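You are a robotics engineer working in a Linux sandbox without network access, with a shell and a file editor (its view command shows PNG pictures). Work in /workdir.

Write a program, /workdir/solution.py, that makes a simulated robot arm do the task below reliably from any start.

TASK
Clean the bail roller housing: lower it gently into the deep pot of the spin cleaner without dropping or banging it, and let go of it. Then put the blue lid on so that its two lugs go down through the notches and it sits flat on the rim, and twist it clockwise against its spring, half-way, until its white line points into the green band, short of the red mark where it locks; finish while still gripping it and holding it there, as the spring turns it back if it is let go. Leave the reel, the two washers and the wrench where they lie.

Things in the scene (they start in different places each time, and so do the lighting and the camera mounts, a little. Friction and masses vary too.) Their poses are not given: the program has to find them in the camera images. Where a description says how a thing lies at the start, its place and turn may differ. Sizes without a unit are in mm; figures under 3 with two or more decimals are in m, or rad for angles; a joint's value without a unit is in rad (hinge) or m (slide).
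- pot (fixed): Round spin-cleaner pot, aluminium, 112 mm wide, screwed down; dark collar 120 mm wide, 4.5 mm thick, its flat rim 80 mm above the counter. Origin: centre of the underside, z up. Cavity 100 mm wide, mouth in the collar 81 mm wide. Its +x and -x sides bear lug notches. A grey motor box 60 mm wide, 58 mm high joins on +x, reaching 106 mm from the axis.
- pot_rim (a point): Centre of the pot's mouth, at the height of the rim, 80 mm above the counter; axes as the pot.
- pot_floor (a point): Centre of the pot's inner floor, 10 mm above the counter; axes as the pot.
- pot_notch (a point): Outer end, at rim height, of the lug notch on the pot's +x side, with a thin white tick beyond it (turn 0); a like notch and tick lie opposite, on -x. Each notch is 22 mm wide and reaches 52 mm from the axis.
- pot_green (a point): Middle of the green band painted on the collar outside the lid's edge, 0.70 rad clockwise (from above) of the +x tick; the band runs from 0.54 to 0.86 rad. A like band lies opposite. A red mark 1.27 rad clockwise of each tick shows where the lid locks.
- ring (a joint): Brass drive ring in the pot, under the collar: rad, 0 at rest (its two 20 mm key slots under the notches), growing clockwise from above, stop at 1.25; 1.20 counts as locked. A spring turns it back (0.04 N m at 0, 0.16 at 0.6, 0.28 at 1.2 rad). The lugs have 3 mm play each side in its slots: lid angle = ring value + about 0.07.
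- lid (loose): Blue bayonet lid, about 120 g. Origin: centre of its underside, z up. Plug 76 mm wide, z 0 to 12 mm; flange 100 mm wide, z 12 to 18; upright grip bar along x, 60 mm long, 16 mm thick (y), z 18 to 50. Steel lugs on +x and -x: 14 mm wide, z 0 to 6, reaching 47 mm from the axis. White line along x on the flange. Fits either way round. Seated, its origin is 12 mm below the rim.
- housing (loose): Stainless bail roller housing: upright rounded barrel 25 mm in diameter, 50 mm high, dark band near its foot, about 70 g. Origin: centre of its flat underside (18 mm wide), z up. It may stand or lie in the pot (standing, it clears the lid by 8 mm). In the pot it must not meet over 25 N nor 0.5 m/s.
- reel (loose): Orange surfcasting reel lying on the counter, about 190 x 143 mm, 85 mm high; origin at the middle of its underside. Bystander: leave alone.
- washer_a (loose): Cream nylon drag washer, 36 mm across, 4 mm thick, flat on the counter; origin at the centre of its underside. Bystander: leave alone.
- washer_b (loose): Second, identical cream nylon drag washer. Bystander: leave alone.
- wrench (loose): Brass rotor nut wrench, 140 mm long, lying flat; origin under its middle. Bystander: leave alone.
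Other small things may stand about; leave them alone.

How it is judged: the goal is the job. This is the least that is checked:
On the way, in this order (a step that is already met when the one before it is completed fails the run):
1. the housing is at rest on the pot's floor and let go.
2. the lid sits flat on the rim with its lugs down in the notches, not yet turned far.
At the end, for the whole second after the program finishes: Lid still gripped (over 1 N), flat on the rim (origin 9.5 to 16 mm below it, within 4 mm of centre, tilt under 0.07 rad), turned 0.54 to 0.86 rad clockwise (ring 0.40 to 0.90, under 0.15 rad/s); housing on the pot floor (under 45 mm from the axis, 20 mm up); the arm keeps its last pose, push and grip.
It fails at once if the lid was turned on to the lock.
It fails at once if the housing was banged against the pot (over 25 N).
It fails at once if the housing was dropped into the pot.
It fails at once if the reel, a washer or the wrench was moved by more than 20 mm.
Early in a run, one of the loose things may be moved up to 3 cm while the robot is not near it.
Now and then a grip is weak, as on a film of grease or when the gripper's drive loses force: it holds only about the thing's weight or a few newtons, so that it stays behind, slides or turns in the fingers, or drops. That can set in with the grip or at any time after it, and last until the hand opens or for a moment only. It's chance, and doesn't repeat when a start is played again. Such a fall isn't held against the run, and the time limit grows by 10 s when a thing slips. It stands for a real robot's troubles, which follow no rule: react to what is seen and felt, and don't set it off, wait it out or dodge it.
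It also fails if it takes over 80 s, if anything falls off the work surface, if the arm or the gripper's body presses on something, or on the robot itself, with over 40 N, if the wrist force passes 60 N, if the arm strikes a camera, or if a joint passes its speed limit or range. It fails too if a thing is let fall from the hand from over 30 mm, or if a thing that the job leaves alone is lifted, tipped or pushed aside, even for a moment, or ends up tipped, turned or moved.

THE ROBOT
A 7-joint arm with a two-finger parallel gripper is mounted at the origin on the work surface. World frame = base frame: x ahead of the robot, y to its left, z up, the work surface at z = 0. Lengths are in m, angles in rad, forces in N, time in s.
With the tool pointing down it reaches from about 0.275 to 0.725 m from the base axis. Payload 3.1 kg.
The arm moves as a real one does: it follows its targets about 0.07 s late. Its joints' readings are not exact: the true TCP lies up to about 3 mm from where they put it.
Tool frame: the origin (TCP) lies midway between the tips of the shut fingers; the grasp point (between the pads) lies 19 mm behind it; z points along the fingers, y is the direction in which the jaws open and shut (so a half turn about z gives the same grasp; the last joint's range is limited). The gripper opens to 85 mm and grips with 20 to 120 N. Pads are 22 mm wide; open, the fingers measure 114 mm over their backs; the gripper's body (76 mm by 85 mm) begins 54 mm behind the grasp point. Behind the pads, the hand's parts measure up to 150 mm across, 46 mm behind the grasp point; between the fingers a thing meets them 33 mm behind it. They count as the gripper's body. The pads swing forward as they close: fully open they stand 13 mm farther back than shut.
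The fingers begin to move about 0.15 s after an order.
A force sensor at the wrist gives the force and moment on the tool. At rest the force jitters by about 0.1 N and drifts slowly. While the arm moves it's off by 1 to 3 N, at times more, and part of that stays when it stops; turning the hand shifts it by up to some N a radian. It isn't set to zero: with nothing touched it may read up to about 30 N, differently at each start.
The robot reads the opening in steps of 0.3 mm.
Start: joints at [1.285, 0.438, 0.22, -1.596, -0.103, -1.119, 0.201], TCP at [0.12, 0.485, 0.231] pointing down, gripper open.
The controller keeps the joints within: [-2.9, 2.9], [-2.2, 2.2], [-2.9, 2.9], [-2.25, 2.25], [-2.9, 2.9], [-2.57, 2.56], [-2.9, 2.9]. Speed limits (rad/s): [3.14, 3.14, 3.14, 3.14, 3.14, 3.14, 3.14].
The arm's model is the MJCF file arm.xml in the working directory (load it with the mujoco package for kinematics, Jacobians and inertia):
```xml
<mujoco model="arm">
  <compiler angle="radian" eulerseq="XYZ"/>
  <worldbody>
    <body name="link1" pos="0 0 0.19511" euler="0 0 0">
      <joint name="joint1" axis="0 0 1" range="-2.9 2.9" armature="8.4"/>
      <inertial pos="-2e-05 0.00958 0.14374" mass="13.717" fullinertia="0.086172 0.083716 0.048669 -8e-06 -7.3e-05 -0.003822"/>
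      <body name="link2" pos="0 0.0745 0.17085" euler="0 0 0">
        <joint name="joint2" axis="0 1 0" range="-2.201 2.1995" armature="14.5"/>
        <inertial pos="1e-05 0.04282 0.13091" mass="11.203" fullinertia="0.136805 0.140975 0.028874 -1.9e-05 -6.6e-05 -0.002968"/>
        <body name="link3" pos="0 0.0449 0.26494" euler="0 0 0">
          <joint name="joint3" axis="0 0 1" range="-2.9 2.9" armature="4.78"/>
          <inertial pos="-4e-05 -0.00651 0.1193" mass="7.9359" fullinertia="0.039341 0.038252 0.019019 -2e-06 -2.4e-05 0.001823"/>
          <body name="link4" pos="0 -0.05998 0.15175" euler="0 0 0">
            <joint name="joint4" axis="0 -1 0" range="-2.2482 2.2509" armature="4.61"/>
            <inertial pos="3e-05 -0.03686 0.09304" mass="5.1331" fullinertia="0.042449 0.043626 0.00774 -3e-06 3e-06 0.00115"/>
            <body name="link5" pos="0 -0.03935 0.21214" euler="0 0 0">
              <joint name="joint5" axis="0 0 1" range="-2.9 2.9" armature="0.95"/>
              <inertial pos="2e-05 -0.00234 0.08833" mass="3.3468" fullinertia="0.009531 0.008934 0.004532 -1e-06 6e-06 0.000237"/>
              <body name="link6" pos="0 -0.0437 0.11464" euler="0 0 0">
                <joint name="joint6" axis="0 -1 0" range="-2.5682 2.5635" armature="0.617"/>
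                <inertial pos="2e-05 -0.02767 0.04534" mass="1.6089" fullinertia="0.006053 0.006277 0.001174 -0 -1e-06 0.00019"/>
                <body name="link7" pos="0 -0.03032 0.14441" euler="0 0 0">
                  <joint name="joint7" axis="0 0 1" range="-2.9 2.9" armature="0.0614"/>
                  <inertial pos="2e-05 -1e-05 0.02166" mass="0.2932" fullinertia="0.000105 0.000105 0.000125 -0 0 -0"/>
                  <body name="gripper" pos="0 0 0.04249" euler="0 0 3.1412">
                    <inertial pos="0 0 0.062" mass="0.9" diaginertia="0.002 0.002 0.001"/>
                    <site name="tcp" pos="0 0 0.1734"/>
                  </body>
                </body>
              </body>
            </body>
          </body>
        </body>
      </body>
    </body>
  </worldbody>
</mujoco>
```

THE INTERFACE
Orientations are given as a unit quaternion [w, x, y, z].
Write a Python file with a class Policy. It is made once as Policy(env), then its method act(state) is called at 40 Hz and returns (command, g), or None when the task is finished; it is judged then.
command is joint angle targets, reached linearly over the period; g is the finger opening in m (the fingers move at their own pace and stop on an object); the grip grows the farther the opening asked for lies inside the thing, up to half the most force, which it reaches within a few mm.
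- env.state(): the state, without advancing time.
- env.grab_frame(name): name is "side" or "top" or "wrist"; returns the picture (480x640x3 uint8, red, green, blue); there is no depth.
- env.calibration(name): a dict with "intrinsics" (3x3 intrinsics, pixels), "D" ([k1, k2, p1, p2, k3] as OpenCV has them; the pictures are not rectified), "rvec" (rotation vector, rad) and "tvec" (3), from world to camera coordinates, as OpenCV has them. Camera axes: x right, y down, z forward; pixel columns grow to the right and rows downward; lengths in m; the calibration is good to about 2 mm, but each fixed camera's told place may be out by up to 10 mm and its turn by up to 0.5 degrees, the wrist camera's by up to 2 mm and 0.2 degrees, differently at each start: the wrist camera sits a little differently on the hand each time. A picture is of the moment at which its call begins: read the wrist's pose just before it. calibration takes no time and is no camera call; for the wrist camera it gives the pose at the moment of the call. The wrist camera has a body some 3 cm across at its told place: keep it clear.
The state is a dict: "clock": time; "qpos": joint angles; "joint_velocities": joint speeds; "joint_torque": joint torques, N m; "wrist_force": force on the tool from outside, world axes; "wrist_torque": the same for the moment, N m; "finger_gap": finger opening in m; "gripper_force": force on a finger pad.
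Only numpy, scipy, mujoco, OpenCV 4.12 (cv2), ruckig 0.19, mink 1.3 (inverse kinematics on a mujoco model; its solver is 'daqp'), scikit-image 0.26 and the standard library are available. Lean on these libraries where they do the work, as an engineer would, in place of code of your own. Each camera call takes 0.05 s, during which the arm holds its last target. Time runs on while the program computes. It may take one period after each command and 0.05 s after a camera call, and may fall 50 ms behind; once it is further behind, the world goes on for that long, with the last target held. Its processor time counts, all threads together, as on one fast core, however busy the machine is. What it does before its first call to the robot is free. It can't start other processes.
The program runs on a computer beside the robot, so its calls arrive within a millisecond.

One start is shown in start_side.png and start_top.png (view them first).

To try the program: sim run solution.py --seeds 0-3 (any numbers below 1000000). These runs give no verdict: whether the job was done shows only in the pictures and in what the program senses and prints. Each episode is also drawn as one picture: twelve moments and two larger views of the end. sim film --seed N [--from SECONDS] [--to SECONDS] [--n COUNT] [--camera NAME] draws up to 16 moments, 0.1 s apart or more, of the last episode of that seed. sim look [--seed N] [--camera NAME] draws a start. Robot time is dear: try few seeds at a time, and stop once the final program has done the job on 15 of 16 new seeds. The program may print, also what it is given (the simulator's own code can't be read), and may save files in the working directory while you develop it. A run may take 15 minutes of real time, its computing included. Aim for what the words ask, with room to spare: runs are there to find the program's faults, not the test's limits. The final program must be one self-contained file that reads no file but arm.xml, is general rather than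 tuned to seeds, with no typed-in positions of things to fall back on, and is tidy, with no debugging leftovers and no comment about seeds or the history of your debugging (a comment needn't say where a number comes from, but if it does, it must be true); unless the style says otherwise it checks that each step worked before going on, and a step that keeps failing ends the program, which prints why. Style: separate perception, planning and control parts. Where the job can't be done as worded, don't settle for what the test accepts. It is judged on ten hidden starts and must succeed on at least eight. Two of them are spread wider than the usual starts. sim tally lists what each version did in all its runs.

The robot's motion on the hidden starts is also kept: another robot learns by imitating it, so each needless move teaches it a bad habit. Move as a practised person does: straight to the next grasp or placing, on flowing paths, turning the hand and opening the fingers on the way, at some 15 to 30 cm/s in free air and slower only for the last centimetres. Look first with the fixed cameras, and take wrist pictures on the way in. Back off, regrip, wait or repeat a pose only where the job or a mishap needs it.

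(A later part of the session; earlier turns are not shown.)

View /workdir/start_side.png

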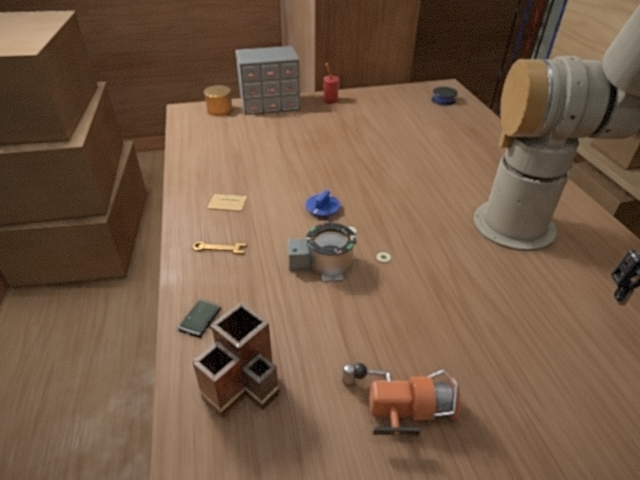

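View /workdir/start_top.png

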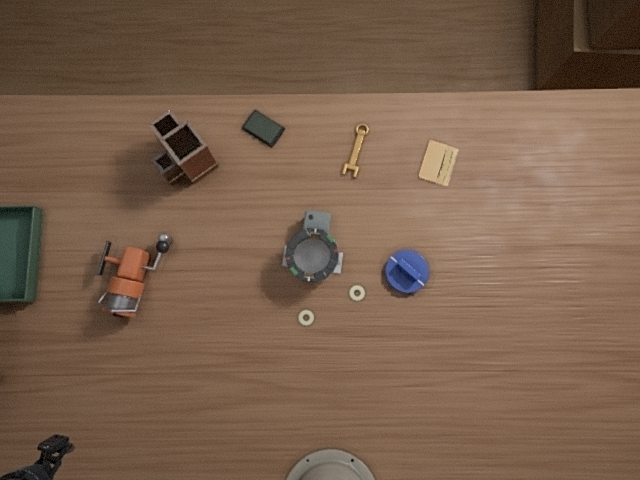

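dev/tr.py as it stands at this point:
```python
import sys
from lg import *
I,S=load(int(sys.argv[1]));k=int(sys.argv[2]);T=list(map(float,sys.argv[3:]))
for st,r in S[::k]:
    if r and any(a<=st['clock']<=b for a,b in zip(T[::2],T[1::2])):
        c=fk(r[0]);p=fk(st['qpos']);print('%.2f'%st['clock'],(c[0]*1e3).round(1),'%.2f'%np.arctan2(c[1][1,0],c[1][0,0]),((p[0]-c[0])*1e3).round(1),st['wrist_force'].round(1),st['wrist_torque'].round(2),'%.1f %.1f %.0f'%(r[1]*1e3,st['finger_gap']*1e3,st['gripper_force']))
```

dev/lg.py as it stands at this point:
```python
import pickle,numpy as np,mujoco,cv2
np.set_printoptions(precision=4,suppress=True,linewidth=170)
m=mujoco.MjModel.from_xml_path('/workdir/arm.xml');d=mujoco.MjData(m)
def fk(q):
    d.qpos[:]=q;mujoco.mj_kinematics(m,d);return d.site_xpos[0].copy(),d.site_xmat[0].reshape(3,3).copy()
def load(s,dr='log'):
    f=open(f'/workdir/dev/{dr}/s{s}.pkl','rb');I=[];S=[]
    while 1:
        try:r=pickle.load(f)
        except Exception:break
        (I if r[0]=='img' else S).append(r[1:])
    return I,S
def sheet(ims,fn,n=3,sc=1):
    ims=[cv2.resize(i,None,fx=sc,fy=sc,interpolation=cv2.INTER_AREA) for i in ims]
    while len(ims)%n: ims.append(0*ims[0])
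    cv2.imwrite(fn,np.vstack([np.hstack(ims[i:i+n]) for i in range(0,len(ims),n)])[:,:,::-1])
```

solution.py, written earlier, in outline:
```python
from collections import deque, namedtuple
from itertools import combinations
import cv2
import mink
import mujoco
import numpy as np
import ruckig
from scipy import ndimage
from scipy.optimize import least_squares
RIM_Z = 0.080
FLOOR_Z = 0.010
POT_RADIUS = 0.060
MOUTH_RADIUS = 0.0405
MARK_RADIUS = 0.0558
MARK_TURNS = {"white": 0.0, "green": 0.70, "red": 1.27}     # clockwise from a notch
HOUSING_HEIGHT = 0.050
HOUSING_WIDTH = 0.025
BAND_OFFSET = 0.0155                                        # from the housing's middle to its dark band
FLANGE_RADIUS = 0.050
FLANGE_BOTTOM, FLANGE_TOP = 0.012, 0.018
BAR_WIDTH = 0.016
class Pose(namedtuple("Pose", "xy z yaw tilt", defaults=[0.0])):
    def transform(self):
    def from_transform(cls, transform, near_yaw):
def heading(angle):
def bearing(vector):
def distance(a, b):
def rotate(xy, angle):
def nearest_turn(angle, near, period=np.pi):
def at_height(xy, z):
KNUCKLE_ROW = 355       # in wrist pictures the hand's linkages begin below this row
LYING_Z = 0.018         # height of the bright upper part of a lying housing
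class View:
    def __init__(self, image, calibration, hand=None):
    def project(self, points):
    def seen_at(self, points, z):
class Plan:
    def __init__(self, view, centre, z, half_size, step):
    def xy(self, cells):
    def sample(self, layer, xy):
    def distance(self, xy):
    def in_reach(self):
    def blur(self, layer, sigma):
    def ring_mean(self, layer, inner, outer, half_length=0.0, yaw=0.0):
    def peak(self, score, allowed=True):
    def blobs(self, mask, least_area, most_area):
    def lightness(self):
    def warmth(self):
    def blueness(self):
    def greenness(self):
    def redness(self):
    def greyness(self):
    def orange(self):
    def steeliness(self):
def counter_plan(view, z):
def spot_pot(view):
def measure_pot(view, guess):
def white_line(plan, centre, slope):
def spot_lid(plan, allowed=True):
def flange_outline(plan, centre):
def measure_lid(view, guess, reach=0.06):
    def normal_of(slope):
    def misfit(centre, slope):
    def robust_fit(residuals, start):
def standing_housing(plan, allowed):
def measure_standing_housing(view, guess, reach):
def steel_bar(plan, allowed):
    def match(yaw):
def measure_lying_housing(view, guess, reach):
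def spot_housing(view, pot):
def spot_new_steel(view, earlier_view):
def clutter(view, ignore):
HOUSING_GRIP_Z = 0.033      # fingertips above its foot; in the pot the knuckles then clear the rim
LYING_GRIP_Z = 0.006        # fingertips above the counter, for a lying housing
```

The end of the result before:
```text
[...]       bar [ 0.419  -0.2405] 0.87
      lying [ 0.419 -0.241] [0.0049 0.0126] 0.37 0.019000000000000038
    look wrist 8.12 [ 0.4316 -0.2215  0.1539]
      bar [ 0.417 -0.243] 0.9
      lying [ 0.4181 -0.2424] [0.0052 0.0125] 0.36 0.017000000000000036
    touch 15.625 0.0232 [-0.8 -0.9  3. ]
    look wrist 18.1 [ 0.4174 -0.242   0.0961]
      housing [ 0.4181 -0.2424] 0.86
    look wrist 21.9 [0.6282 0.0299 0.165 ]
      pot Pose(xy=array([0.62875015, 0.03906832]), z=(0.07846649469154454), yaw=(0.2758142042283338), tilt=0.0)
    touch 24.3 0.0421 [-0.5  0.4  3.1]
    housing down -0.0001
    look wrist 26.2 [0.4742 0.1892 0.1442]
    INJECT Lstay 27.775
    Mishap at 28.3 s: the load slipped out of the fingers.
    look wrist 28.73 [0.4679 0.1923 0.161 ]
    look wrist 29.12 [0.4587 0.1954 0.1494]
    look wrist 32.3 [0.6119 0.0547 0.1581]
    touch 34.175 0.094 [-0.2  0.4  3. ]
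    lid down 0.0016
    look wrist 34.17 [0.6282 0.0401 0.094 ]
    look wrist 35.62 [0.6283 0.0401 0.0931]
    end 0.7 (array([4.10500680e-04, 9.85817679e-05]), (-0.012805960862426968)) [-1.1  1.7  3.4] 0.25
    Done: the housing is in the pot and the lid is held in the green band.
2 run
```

```bash
cd /workdir/dev; python tr.py 10 3 20.7 24.6; echo; python tr.py 6 5 34.2 37.3 40.6 46; cat > t4.py <<'E'
import sys;sys.path.insert(0,'/workdir')
from lg import *
import solution as S
I,_=load(6)
for i in I[-7:]:
    v=S.View(i[1],i[2]);p,R=fk(i[3]['qpos']);z=0 if i[3]['finger_gap']>.03 and p[2]>.12 else p[2]-.027
    print(i[3]['clock'],p,S.measure_lid(v,S.Pose(p[:2],z,0.)))
sheet([i[1] for i in I[-7:]]+[load(10)[0][-1][1]],'a.png',4,.75)
E
python t4.py
```

View /workdir/dev/a.png

```text
20.73 [607.4 -62.3  92.5] -0.61 [ 0.9 -0.4 -0. ] [ 8.2 22.  16.9] [-0.28  0.45 -0.48] 4.0 14.9 60
20.80 [607.3 -62.3  92.5] -0.67 [ 0.9 -0.4 -0. ] [ 8.7 22.  16.7] [-0.26  0.43 -0.5 ] 4.0 14.9 60
20.88 [607.3 -62.2  92.5] -0.73 [ 1.  -0.4 -0. ] [ 8.5 22.2 17.1] [-0.19  0.38 -0.51] 21.9 14.9 60
20.95 [607.3 -62.2  92.5] -0.79 [ 1.1 -0.5 -0. ] [ 9.2 22.5 16.5] [-0.16  0.31 -0.51] 21.9 14.9 60
21.02 [607.2 -62.1  92.5] -0.85 [ 0.9 -0.5 -0.1] [ 8.2 21.1 13. ] [-0.26  0.4  -0.69] 21.9 17.5 1
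21.10 [607.2 -62.   92.5] -0.90 [-0.  -0.7 -0.9] [ 8.1 22.2 14. ] [-0.03  0.36 -0.59] 21.9 21.8 4
21.18 [607.2 -62.   92.5] -0.94 [ 0.2 -0.2 -0.7] [ 9.3 22.2 11.5] [-0.04  0.18 -0.61] 4.0 21.8 3
21.25 [607.2 -62.   92.5] -0.96 [ 0.2 -0.4 -0.8] [ 8.4 22.7 12.3] [ 0.2   0.35 -0.59] 4.0 21.8 4
21.32 [607.2 -62.   92.5] -0.97 [ 0.4 -0.2 -0.8] [ 9.  22.4 12.2] [ 0.1   0.25 -0.6 ] 4.0 21.8 4
21.40 [607.2 -62.   92.5] -0.97 [ 1.2 -0.2 -0.3] [ 9.7 22.1 13.9] [ 0.02 -0.01 -0.57] 4.0 15.2 60
21.48 [607.2 -62.   92.5] -0.97 [ 1.  -0.4 -0.5] [10.  23.  16.1] [ 0.1   0.04 -0.59] 4.0 15.2 60
21.55 [607.2 -62.   92.5] -0.95 [ 0.9 -0.3 -0.5] [10.2 22.8 16.2] [ 0.03 -0.   -0.61] 4.0 15.2 60
21.62 [607.2 -62.1  92.5] -0.91 [ 0.7 -0.4 -0.5] [ 9.6 22.4 17.2] [-0.1  -0.   -0.66] 4.0 15.2 59
21.70 [607.2 -62.1  92.5] -0.85 [ 0.6 -0.5 -0.5] [ 9.5 22.1 17.4] [-0.2   0.04 -0.67] 4.0 15.2 59
21.77 [607.2 -62.2  92.5] -0.77 [ 0.5 -0.5 -0.5] [ 9.4 21.4 17.6] [-0.29  0.06 -0.67] 4.0 15.2 59
21.85 [607.2 -62.3  92.5] -0.70 [ 0.4 -0.5 -0.5] [ 9.  21.5 18.1] [-0.34  0.11 -0.68] 4.0 15.2 59
21.93 [607.3 -62.4  92.5] -0.62 [ 0.4 -0.4 -0.5] [ 8.1 21.2 18. ] [-0.39  0.16 -0.68] 4.0 15.2 58
22.00 [607.3 -62.5  92.5] -0.55 [ 0.3 -0.4 -0.5] [ 7.7 21.1 18.5] [-0.43  0.19 -0.67] 4.0 15.2 58
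22.07 [607.3 -62.5  92.5] -0.48 [ 0.2 -0.3 -0.5] [ 7.1 20.8 18.5] [-0.51  0.22 -0.67] 4.0 15.2 58
22.15 [607.3 -62.6  92.5] -0.42 [ 0.2 -0.3 -0.5] [ 7.2 20.7 18.7] [-0.56  0.23 -0.65] 42.0 15.2 58
22.23 [607.3 -62.6  92.5] -0.38 [ 0.1 -0.3 -0.5] [ 7.  20.9 18.4] [-0.66  0.25 -0.65] 42.0 15.2 58
22.30 [607.4 -62.7  92.5] -0.36 [ 0.1 -0.4 -0.5] [ 6.6 20.4 19.2] [-0.68  0.24 -0.63] 42.0 15.2 58
22.38 [607.4 -62.7  92.5] -0.35 [-0.8  0.1 -1.5] [ 6.2 21.2 11. ] [-0.6   0.51 -0.55] 42.0 24.7 0
22.45 [607.4 -62.7  92.5] -0.35 [-0.3 -0.2 -0.8] [ 6.9 20.6 11.8] [-0.63  0.47 -0.55] 42.0 36.0 0
22.57 [607.4 -62.6  92.5] -0.36 [-0.6 -0.  -1.2] [ 6.7 20.9 10.9] [-0.62  0.49 -0.55] 42.0 41.9 0
22.65 [607.5 -62.5  92.5] -0.37 [-0.5 -0.3 -0.9] [ 6.9 20.7 11.7] [-0.64  0.47 -0.55] 42.0 41.9 0
22.73 [607.7 -62.3  92.5] -0.39 [-1.  -0.4 -1.2] [ 6.5 20.9 11. ] [-0.62  0.5  -0.56] 42.0 41.9 0
22.80 [608.  -62.1  92.5] -0.40 [-1.4 -0.7 -0.9] [ 6.8 20.8 11.4] [-0.61  0.49 -0.57] 4.0 41.9 0
22.88 [608.  -62.1  92.5] -0.41 [-2.  -0.8 -1.1] [ 6.1 20.6 11.1] [-0.61  0.51 -0.57] 4.0 41.9 0
22.95 [608.  -62.1  92.5] -0.41 [-1.3 -0.9 -0.6] [ 6.7 20.9 11.5] [-0.6   0.48 -0.58] 4.0 41.9 0
23.02 [608.  -62.1  92.5] -0.41 [-0.7 -1.  -0.3] [ 6.8 20.8 11.2] [-0.61  0.48 -0.58] 4.0 32.4 0
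23.10 [608.  -62.1  92.5] -0.41 [-0.5 -1.  -0.2] [ 6.6 20.8 11.1] [-0.61  0.49 -0.59] 4.0 21.3 0
23.18 [608.  -62.1  92.5] -0.41 [ 0.1 -1.   0.4] [ 8.5 20.5 10.9] [-0.62  0.32 -0.58] 4.0 14.9 61
23.25 [608.  -62.1  92.4] -0.41 [ 0.  -1.   0.2] [ 8.5 20.7 10.8] [-0.59  0.33 -0.57] 4.0 14.9 61
23.32 [608.  -62.1  92.4] -0.43 [-0.2 -1.   0.2] [ 6.5 21.  12.8] [-0.52  0.53 -0.53] 4.0 14.9 61
23.40 [608.1 -62.   92.4] -0.47 [-0.1 -0.8  0.2] [ 7.3 21.6 12.2] [-0.44  0.42 -0.51] 4.0 14.9 61
23.48 [608.1 -62.   92.3] -0.53 [-0.1 -0.8  0.3] [ 7.2 21.9 12.3] [-0.34  0.41 -0.51] 4.0 14.9 61
23.55 [608.1 -62.   92.3] -0.59 [-0.1 -0.8  0.3] [ 7.9 22.  12.4] [-0.26  0.41 -0.51] 4.0 14.9 61
23.62 [608.2 -62.   92.3] -0.65 [-0.1 -0.7  0.3] [ 7.9 22.4 12.3] [-0.18  0.35 -0.53] 4.0 14.9 61
23.70 [608.2 -61.9  92.2] -0.71 [ 0.1 -0.7  0.4] [ 8.6 23.3 10.9] [-0.05  0.31 -0.55] 4.0 14.9 61
23.77 [608.2 -61.9  92.2] -0.77 [ 0.2 -0.6  0.5] [ 8.8 23.1 10.5] [ 0.04  0.25 -0.57] 4.0 14.9 61
23.85 [608.3 -61.9  92.1] -0.83 [ 0.3 -0.6  0.6] [ 8.8 23.2 10.4] [ 0.11  0.2  -0.58] 4.0 14.9 61
23.93 [608.3 -61.9  92.1] -0.89 [ 0.3 -0.6  0.7] [ 9.4 23.3  9.9] [ 0.19  0.13 -0.57] 4.0 14.9 61
24.00 [608.3 -61.9  92. ] -0.95 [ 0.4 -0.6  0.8] [ 9.7 23.1  9.9] [ 0.26  0.04 -0.57] 4.0 14.9 61
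24.07 [608.4 -61.8  91.9] -1.00 [ 0.6 -0.6  0.9] [10.1 22.5 10.2] [ 0.29 -0.04 -0.57] 4.0 14.9 61
24.15 [608.4 -61.8  91.9] -1.03 [ 0.7 -0.6  1.1] [10.5 22.8 10. ] [ 0.3  -0.09 -0.58] 4.0 14.9 61
24.23 [608.4 -61.8  91.8] -1.05 [ 0.7 -0.6  1.2] [10.6 22.9 10.1] [ 0.3  -0.12 -0.57] 4.0 14.9 61
24.30 [608.4 -61.8  91.7] -1.05 [ 0.7 -0.6  1.2] [10.9 22.4 10.3] [ 0.3  -0.13 -0.58] 4.0 14.9 61
24.38 [608.4 -61.8  91.7] -1.05 [ 0.7 -0.6  1.3] [10.8 22.4 10.2] [ 0.29 -0.14 -0.57] 4.0 14.9 61
24.45 [608.4 -61.8  91.6] -1.05 [ 0.7 -0.7  1.3] [10.8 22.5 10.3] [ 0.28 -0.12 -0.58] 4.0 14.9 61
24.52 [608.4 -61.8  91.6] -1.05 [ 0.7 -0.7  1.4] [10.6 22.4 10.5] [ 0.26 -0.14 -0.58] 4.0 14.9 61

34.27 [673.1 147.   28.2] 1.06 [-0.6 -0.1 -1. ] [-8.  13.1  1.8] [0.18 0.49 0.05] 4.0 14.9 62
34.40 [673.1 147.   30.2] 1.06 [-0.7 -0.1 -3.1] [-6.  14.5  1. ] [0.34 0.26 0.04] 4.0 14.9 62
34.52 [673.1 147.   42.3] 1.06 [ -1.   -0.2 -14.3] [-4.2 15.  -1.5] [0.39 0.07 0.04] 21.9 14.9 62
34.65 [673.1 147.   65.8] 1.06 [ -2.8  -2.1 -22.4] [-5.3 14.9  0.6] [0.36 0.14 0.03] 21.9 21.6 0
34.77 [673.1 147.   93.3] 1.06 [  0.1  -2.3 -20.4] [-4.4 14.6  1.3] [0.37 0.1  0.04] 4.0 21.8 0
34.90 [672.9 146.7 120.8] 1.06 [  1.1  -3.3 -19.3] [-4.4 14.9  1.9] [0.36 0.11 0.04] 4.0 19.5 0
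35.02 [668.4 142.2 145.4] 1.03 [  5.1  -0.3 -17. ] [-4.3 14.2  2.2] [0.36 0.08 0.03] 42.0 4.1 0
35.15 [660.9 134.7 159.2] 0.99 [ 9.4  5.9 -6. ] [-4.2 15.6  2.9] [0.44 0.11 0.03] 42.0 6.4 0
35.27 [657.6 131.4 162. ] 0.97 [4.1 0.2 3.7] [-5.4 13.7  2.9] [ 0.29  0.16 -0.  ] 42.0 24.7 0
35.50 [657.6 131.4 161.9] 0.97 [ 0.8 -1.1  3.3] [-4.3 14.7  2.3] [ 0.37  0.1  -0.  ] 42.0 41.9 0
35.62 [660.4 134.2 156.7] 0.99 [-2.3 -4.1  7.1] [-4.7 14.   2. ] [ 0.35  0.13 -0.01] 42.0 41.9 0
35.75 [665.1 138.6 143.2] 1.04 [-3.2 -7.1 12.2] [-4.4 13.5  2.4] [ 0.29  0.1  -0.  ] 42.0 41.9 0
35.88 [669.2 142.6 128.6] 1.08 [-3.8 -5.3 10. ] [-5.4 15.   1.5] [0.38 0.12 0.03] 42.0 41.9 0
36.00 [670.  143.4 112.6] 1.08 [-0.5 -2.5 10.5] [-5.3 14.4  0.9] [0.36 0.12 0.05] 42.0 41.9 0
36.12 [670.  143.4  96.3] 1.08 [ 2.6 -0.9 13.2] [-4.8 14.9  2.8] [0.36 0.09 0.04] 42.0 41.9 0
36.25 [670.  143.4  80.1] 1.08 [ 0.6 -0.4 12.2] [-5.1 14.7  2.1] [0.38 0.13 0.04] 42.0 41.9 0
36.38 [670.  143.4  63.8] 1.08 [ 0.4 -0.3 11.8] [-4.9 14.5  1.7] [0.33 0.11 0.05] 42.0 41.9 0
36.50 [670.  143.4  47.6] 1.08 [ 0.1  0.4 11.5] [-4.8 14.9  1.8] [0.37 0.12 0.05] 42.0 41.9 0
36.62 [670.  143.4  33.3] 1.08 [-0.1  0.6  9.5] [-4.9 14.8  2.1] [0.36 0.11 0.05] 42.0 41.9 0
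36.75 [670.  143.4  28.4] 1.08 [-1.3  0.7  0.7] [-5.2 14.6  0.6] [0.36 0.12 0.04] 42.0 41.9 0
36.88 [670.  143.4  28.3] 1.08 [-0.9  0.8 -1.1] [-5.1 14.7  1.5] [0.37 0.13 0.05] 4.0 41.9 0
37.00 [670.  143.4  28.3] 1.08 [-1.1  0.8 -1.5] [-5.  14.5  1.2] [0.35 0.13 0.04] 4.0 39.6 0
37.12 [670.  143.4  28.3] 1.08 [-0.8  1.2 -1.1] [-5.1 14.3  1.9] [0.37 0.12 0.05] 4.0 21.3 0
37.25 [670.  143.4  28.8] 1.08 [-0.8  1.2 -1.6] [-7.  17.6 27.5] [ 0.73 -0.17  0.06] 4.0 14.9 66
40.67 [468.6  67.5 101.9] -0.13 [0.1 0.2 0.8] [-3.5  9.8  0.7] [ 0.23  0.14 -0.35] 4.0 14.4 65
40.80 [468.6  67.5 100.8] -0.13 [0.1 0.2 0.8] [-3.3  9.8  0.4] [ 0.24  0.13 -0.34] 4.0 14.4 65
40.92 [468.6  67.5  99.6] -0.13 [0.  0.2 0.8] [-3.8 10.1  1.8] [ 0.25  0.16 -0.34] 4.0 14.4 65
41.10 [468.5  67.4 100.4] -0.13 [ 0.4  0.2 -0.1] [-6.  10.6 13.4] [ 0.39  0.55 -0.33] 4.0 14.4 67
41.23 [468.5  67.3 100.4] -0.19 [ 0.7  0.3 -0.1] [-3.6  9.5 11.1] [ 0.18  0.11 -0.24] 4.0 14.4 66
41.35 [468.5  67.2 100.4] -0.28 [ 0.7  0.2 -0.1] [-3.5  8.8 10.5] [ 0.01  0.07 -0.18] 4.0 14.4 66
41.48 [468.5  67.2 100.4] -0.38 [ 0.7  0.2 -0.1] [-3.8  7.5 10. ] [-0.18  0.09 -0.17] 4.0 14.4 66
41.60 [468.5  67.1 100.4] -0.48 [ 0.7  0.2 -0.1] [-4.1  6.6 10.8] [-0.31  0.13 -0.15] 4.0 14.4 66
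41.73 [468.4  67.  100.4] -0.58 [ 0.6  0.2 -0.2] [-4.4  5.9 11.4] [-0.4   0.2  -0.11] 4.0 14.4 66
41.85 [468.4  66.9 100.5] -0.68 [ 0.6  0.2 -0.2] [-5.   4.9 11.6] [-0.5   0.31 -0.07] 4.0 14.4 66
41.98 [468.4  66.8 100.5] -0.78 [ 0.5  0.3 -0.2] [-6.3  4.5 12.1] [-0.55  0.41 -0.05] 4.0 14.4 66
42.10 [468.4  66.7 100.6] -0.82 [ 0.5  0.3 -0.3] [-7.2  4.1 13. ] [-0.55  0.5  -0.02] 4.0 14.4 67
42.23 [468.4  66.6 100.6] -0.83 [ 0.5  0.4 -0.3] [-7.4  4.3 12.8] [-0.52  0.56 -0.01] 4.0 14.4 67
42.35 [468.4  66.6 100.7] -0.83 [ 0.5  0.4 -0.4] [-7.2  4.3 12.9] [-0.53  0.56 -0.02] 4.0 14.4 67
42.52 [468.4  66.7 100.7] -0.83 [ 0.5  0.4 -0.4] [-7.3  4.4 12.9] [-0.53  0.56 -0.03] 4.0 14.4 67
42.65 [468.3  66.8 100.7] -0.80 [ 0.5  0.3 -0.4] [-7.1  4.3 13. ] [-0.53  0.55 -0.21] 4.0 14.4 67
42.77 [468.2  67.2 100.7] -0.71 [ 0.6 -0.1 -0.4] [-6.5  5.  12.9] [-0.47  0.51 -0.26] 4.0 14.4 67
42.90 [468.1  67.7 100.7] -0.59 [ 0.9 -0.5 -0.4] [-6.3  5.4 12.4] [-0.39  0.41 -0.3 ] 4.0 14.4 66
43.02 [468.   68.2 100.7] -0.46 [ 0.3 -0.8 -0.4] [-4.   6.4  8.1] [-0.26  0.   -0.31] 4.0 14.4 66
43.15 [467.8  68.8 100.7] -0.34 [ 0.2 -1.2 -0.4] [-4.1  6.4  8.5] [-0.31 -0.05 -0.35] 4.0 14.4 66
43.27 [467.7  69.3 100.7] -0.22 [ 0.5 -1.6 -0.3] [-4.4  6.9  9.5] [-0.26 -0.12 -0.37] 42.0 14.4 66
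43.40 [467.6  69.5 100.7] -0.16 [ 0.7 -1.8 -0.3] [-3.   7.4  9.6] [-0.24 -0.23 -0.4 ] 42.0 14.4 66
43.52 [467.6  69.6 100.7] -0.15 [-0.5 -0.7 -1.1] [-3.6  9.9  1.3] [ 0.26  0.14 -0.34] 42.0 27.8 0
43.70 [467.6  69.5 100.7] -0.15 [-0.1 -0.1 -0.5] [-3.2  9.9  1.8] [ 0.23  0.12 -0.35] 42.0 41.9 0
43.83 [467.4  68.2 100.7] -0.16 [ 0.1  1.2 -0.4] [-3.4 10.   1.7] [ 0.24  0.13 -0.35] 42.0 41.9 0
43.95 [467.3  67.4  99.8] -0.17 [-0.8  2.1 -1.4] [-3.6  9.8  1.1] [ 0.26  0.13 -0.34] 42.0 41.9 0
44.08 [467.3  67.4  96.7] -0.17 [-1.3  0.9  0.8] [-3.2  9.6  1.2] [ 0.24  0.14 -0.33] 42.0 41.9 0
44.20 [467.3  67.4  96.5] -0.17 [0.6 1.1 1. ] [-3.1  9.8  1.9] [ 0.24  0.12 -0.34] 4.0 41.9 0
44.33 [467.3  67.4  96.5] -0.17 [0.4 1.  0.9] [-3.4  9.6  1.7] [ 0.24  0.14 -0.34] 4.0 41.9 0
44.45 [467.3  67.4  96.5] -0.17 [0.2 0.9 0.8] [-3.4  9.8  1.6] [ 0.23  0.14 -0.34] 4.0 24.9 0
44.58 [467.3  67.3  96.5] -0.17 [0.7 1.  0.9] [-3.7 11.2 11.1] [ 0.31  0.   -0.33] 4.0 14.6 61
44.70 [467.3  67.3  96.5] -0.19 [0.9 1.1 1. ] [-3.1  9.6  6.2] [ 0.18  0.14 -0.27] 4.0 14.6 61
44.83 [467.3  67.2  96.5] -0.26 [0.8 0.9 1. ] [-3.1  8.1  5.9] [-0.07  0.17 -0.24] 4.0 14.6 61
44.95 [467.2  67.2  96.5] -0.36 [0.7 0.8 1. ] [-4.   7.5  6.4] [-0.19  0.21 -0.21] 4.0 14.6 61
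45.08 [467.2  67.1  96.5] -0.46 [0.7 0.8 1. ] [-3.6  6.9  7.1] [-0.29  0.26 -0.19] 4.0 14.6 61
45.20 [467.2  67.1  96.5] -0.56 [0.5 0.7 0.9] [-4.6  6.   9.5] [-0.33  0.31 -0.14] 4.0 14.6 61
45.33 [467.2  67.   96.5] -0.66 [0.5 0.8 1. ] [-5.2  5.5  9.8] [-0.35  0.36 -0.1 ] 4.0 14.6 61
45.45 [467.2  67.   96.5] -0.76 [0.5 1.  0.9] [-4.9  6.1  9.5] [-0.24  0.36 -0.06] 4.0 14.6 61
45.58 [467.2  66.9  96.5] -0.82 [0.6 1.1 1. ] [-5.4  6.2 10.2] [-0.16  0.34 -0.04] 4.0 14.6 61
45.70 [467.2  66.8  96.5] -0.83 [0.6 1.2 0.9] [-5.3  6.5 10.3] [-0.11  0.3  -0.03] 4.0 14.6 61
45.83 [467.2  66.8  96.5] -0.83 [0.6 1.2 1. ] [-5.   6.4 10.4] [-0.09  0.29 -0.03] 4.0 14.6 61
45.95 [467.2  66.8  96.5] -0.83 [0.6 1.2 0.9] [-5.1  6.4 10.2] [-0.09  0.27 -0.04] 4.0 14.6 61
  lidfit [670.  143.4  19.4] [670.  143.4  19.4] [-0.005  0.001] 6e-05 8e-05
35.375 [0.6583 0.1292 0.1655] Pose(xy=array([0.67  , 0.1434]), z=np.float64(0.0013885118528221517), yaw=np.float64(1.0821041362364845), tilt=np.float64(-0.0))
  lidfit [670.  143.4  19.4] [670.  143.4  19.4] [-0.002  0.001] 6e-05 6e-05
35.425 [0.6577 0.1298 0.164 ] Pose(xy=array([0.67  , 0.1434]), z=np.float64(0.0013699557344851523), yaw=np.float64(1.0821041362364845), tilt=np.float64(-0.0))
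  lidfit [486.5  77.5 148.7] [486.5  77.4 149.2] [0.032 0.013] 0.00016 0.0001
38.85 [0.4875 0.0783 0.1619] Pose(xy=array([0.4865, 0.0775]), z=np.float64(0.130748525384448), yaw=np.float64(-0.017453292519943098), tilt=np.float64(-0.0))
  lidfit [467.6  67.   87.3] [467.6  67.   87.7] [0.044 0.004] 0.00018 0.00011
40.95 [0.4686 0.0677 0.1003] Pose(xy=array([0.4676, 0.067 ]), z=np.float64(0.06934888126286179), yaw=np.float64(-0.13089969389957457), tilt=np.float64(-0.0))
  lidfit [468.4  66.   96.8] [468.5  66.7  94.6] [-0.077 -0.108] 0.00051 0.00022
42.4 [0.4689 0.0671 0.1003] Pose(xy=array([0.4672, 0.0648]), z=np.float64(0.07674970292053357), yaw=np.float64(-0.8028514559173914), tilt=np.float64(-0.024322432591477084))
  lidfit [467.3  67.4  87.6] [467.4  67.4  87.8] [0.055 0.004] 0.00022 0.0001
43.6 [0.4669 0.0689 0.0998] Pose(xy=array([0.4673, 0.0674]), z=np.float64(0.06959542718714197), yaw=np.float64(-0.16580627893946165), tilt=np.float64(-0.0))
  lidfit [467.   67.4  88.7] [467.8  67.3  94.2] [-0.079 -0.103] 0.00017 0.00021
45.95 [0.4678 0.068  0.0974] Pose(xy=array([0.467 , 0.0674]), z=np.float64(0.0707346341860611), yaw=np.float64(-0.8115781021773634), tilt=np.float64(-0.0))
```

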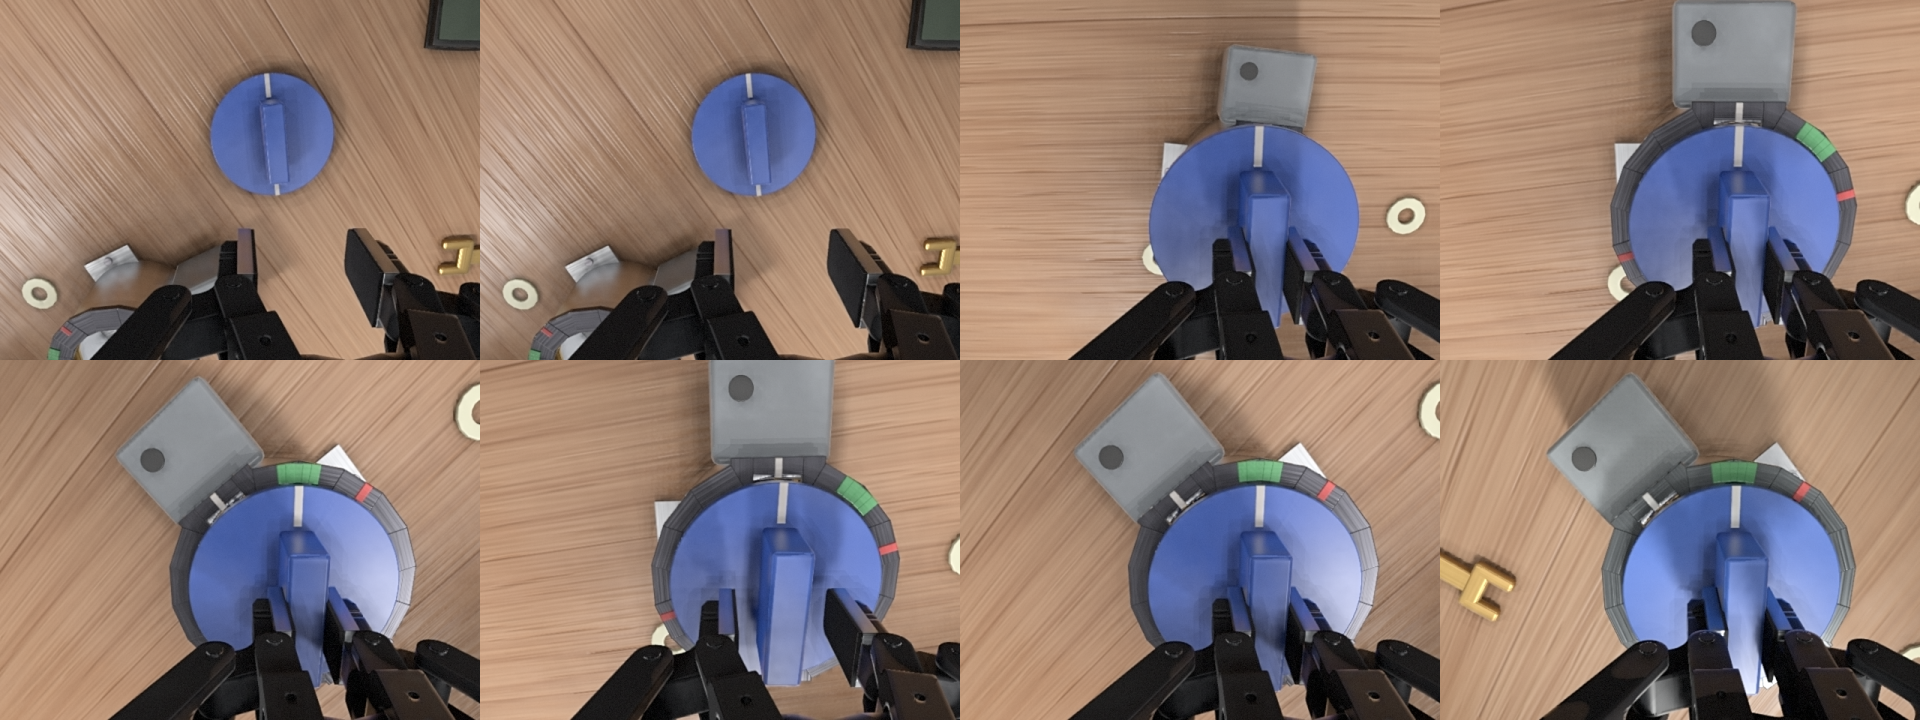

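```bash
cd /workdir/dev; mkdir -p keep; for s in 3 4 6 7 8 9 10 13 5; do cp log/s$s.pkl keep/a$s.pkl; mv keep/a$s.pkl keep/s$((100+s)).pkl; done; python tr.py 6 3 37.2 38.2;python tr.py 10 14 12.6 19.5; cat > t5.py <<'E'
import sys;sys.path.insert(0,'/workdir')
from lg import *
import solution as S
o=[]
for s,k in((106,-3),(106,-1),(108,-2),(113,-1),(103,-3),(110,-1)):
    i=load(s,'keep')[0][k]
    v=S.View(i[1],i[2]);p,R=fk(i[3]['qpos']);z=p[2]-.027+.018
    r=S.spot_lid(S.Plan(v,p[:2],z,.11,.002));pl=S.Plan(v,r.xy,z,.075,.0006);e,_=S.flange_outline(pl,r.xy)
    im=cv2.resize(i[1][110:430,180:580],None,fx=1.6,fy=1.6)
    for u in (v.project(e)-[180,110])*1.6: cv2.circle(im,tuple(map(int,u)),2,(255,255,0),-1)
    o.append(im)
sheet(o,'a.png',3)
E
python t5.py
```

View /workdir/dev/a.png

```text
37.25 [670.  143.4  28.8] 1.08 [-0.8  1.2 -1.6] [-7.  17.6 27.5] [ 0.73 -0.17  0.06] 4.0 14.9 66
37.33 [670.  143.4  31.7] 1.08 [-0.8  1.2 -4.5] [-5.4 14.8  4.3] [0.41 0.24 0.05] 4.0 14.6 62
37.40 [670.  143.4  39. ] 1.08 [ -0.9   1.2 -11.6] [-4.8 14.6 -1. ] [0.39 0.13 0.04] 4.0 14.6 62
37.48 [670.  143.4  50.7] 1.08 [ -2.3  -0.3 -18.8] [-5.5 14.1 -1.2] [0.37 0.14 0.03] 4.0 14.6 62
37.55 [670.  143.4  66. ] 1.08 [ -3.1  -1.6 -22.6] [-5.5 14.4 -1. ] [0.34 0.15 0.04] 4.0 14.6 62
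37.62 [670.  143.4  82.4] 1.08 [ -1.6  -1.1 -22.1] [-5.2 15.2  0.5] [0.4  0.11 0.04] 4.0 14.6 62
37.70 [670.  143.4  98.9] 1.08 [  0.   -1.7 -20.3] [-4.7 14.4  1.1] [0.37 0.11 0.04] 4.0 14.6 62
37.77 [669.9 143.3 115.4] 1.08 [  0.5  -2.5 -19.6] [-4.6 14.4  0.5] [0.35 0.13 0.04] 4.0 14.6 62
37.85 [668.7 142.1 131.6] 1.07 [  1.7  -1.8 -19.4] [-4.1 14.7  0.8] [0.38 0.11 0.05] 4.0 14.6 62
37.92 [664.6 138.4 145.5] 1.05 [  5.3   0.7 -17.2] [-4.5 14.9  0.2] [0.35 0.07 0.04] 4.0 14.6 62
38.00 [656.8 133.3 155.2] 1.00 [ 11.4   5.5 -11.8] [-4.2 15.2  0.8] [0.43 0.07 0.04] 4.0 14.6 62
38.08 [645.  127.9 160.4] 0.93 [17.3  7.2 -4.1] [-4.5 15.1  2.6] [0.43 0.05 0.02] 4.0 14.6 62
38.15 [629.4 122.6 161.9] 0.84 [21.5  5.7  0.9] [-3.6 13.9  1.5] [ 0.3   0.02 -0.02] 4.0 14.6 62
12.85 [608.4 -61.8  50.4] -0.35 [ 0.   0.  -8.4] [ 7.6 20.8 11.3] [-0.62  0.44 -0.54] 35.0 35.0 0
13.20 [608.4 -61.8  82.6] -0.35 [ -1.1  -0.6 -13.7] [ 6.4 21.1 11. ] [-0.63  0.47 -0.55] 35.0 35.0 0
13.55 [594.  -41.2 141.5] -0.46 [ 11.2 -18.3  -7.4] [ 8.2 19.5 12.3] [-0.7   0.42 -0.58] 42.0 41.9 0
13.90 [539.1  37.5 145.1] -0.86 [ 16.5 -24.4   2.6] [ 7.6 20.9 10.8] [-0.46  0.56 -0.71] 42.0 41.9 0
14.25 [481.  120.7 145.1] -1.29 [ 17.5 -23.6   3.2] [ 8.5 19.5 10.8] [-0.28  0.54 -0.77] 42.0 41.9 0
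14.60 [425.9 199.4 141.7] -1.70 [ 15.5 -18.9   6.7] [ 8.5 19.1 10.9] [-0.08  0.48 -0.7 ] 42.0 41.9 0
15.00 [407.  225.3 113.4] -1.80 [ 7.7 -3.2 14.8] [ 8.2 18.5 11.3] [-0.05  0.41 -0.62] 42.0 41.9 0
15.35 [402.1 231.3  76.5] -1.81 [ 1.2  0.6 13.1] [ 8.  18.6 11.5] [-0.05  0.39 -0.62] 42.0 41.9 0
15.70 [402.1 231.3  32. ] -1.81 [ 0.5  1.  11.1] [ 7.7 17.9 11.8] [-0.06  0.39 -0.62] 42.0 41.9 0
16.05 [402.1 231.3  24.9] -1.81 [-0.9  0.9 -0.7] [ 8.  18.4 11.4] [-0.04  0.39 -0.62] 4.0 41.9 0
16.40 [402.1 231.3  26.9] -1.81 [-0.2  0.8 -2.4] [ 7.5 19.8 18.2] [ 0.2   0.57 -0.62] 4.0 14.9 60
16.75 [402.1 231.3  84.5] -1.81 [ -2.3  -2.7 -22.1] [ 8.3 18.4 10.1] [-0.03  0.38 -0.62] 4.0 14.9 59
17.10 [409.3 221.2 153.6] -1.76 [ -6.9   6.6 -13.9] [ 7.6 19.6 11.2] [ 0.04  0.45 -0.62] 4.0 14.9 59
17.45 [459.4 149.9 162. ] -1.40 [-16.7  22.2   2.7] [ 9.  19.3 10.9] [-0.12  0.47 -0.72] 4.0 14.9 59
17.80 [517.9  66.9 162.1] -0.99 [-17.1  21.7   2. ] [ 7.9 19.8 10.4] [-0.3   0.55 -0.77] 4.0 14.9 59
18.15 [576.1 -15.9 161.9] -0.58 [-17.1  22.4   1.7] [ 7.7 20.5  9.8] [-0.49  0.54 -0.68] 4.0 14.9 59
18.55 [607.2 -61.8 140.9] -0.35 [-3.4  8.5  6.6] [ 8.2 22.8 11.5] [-0.42  0.28 -0.56] 4.0 14.9 59
18.90 [607.6 -62.7 111.5] -0.35 [-0.   1.2  5.9] [ 6.2 20.8  9.6] [-0.65  0.49 -0.55] 4.0 14.9 59
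19.25 [607.6 -62.7 104.8] -0.35 [0.6 0.5 2.4] [ 6.6 20.7 10.3] [-0.63  0.48 -0.55] 4.0 14.9 59
```

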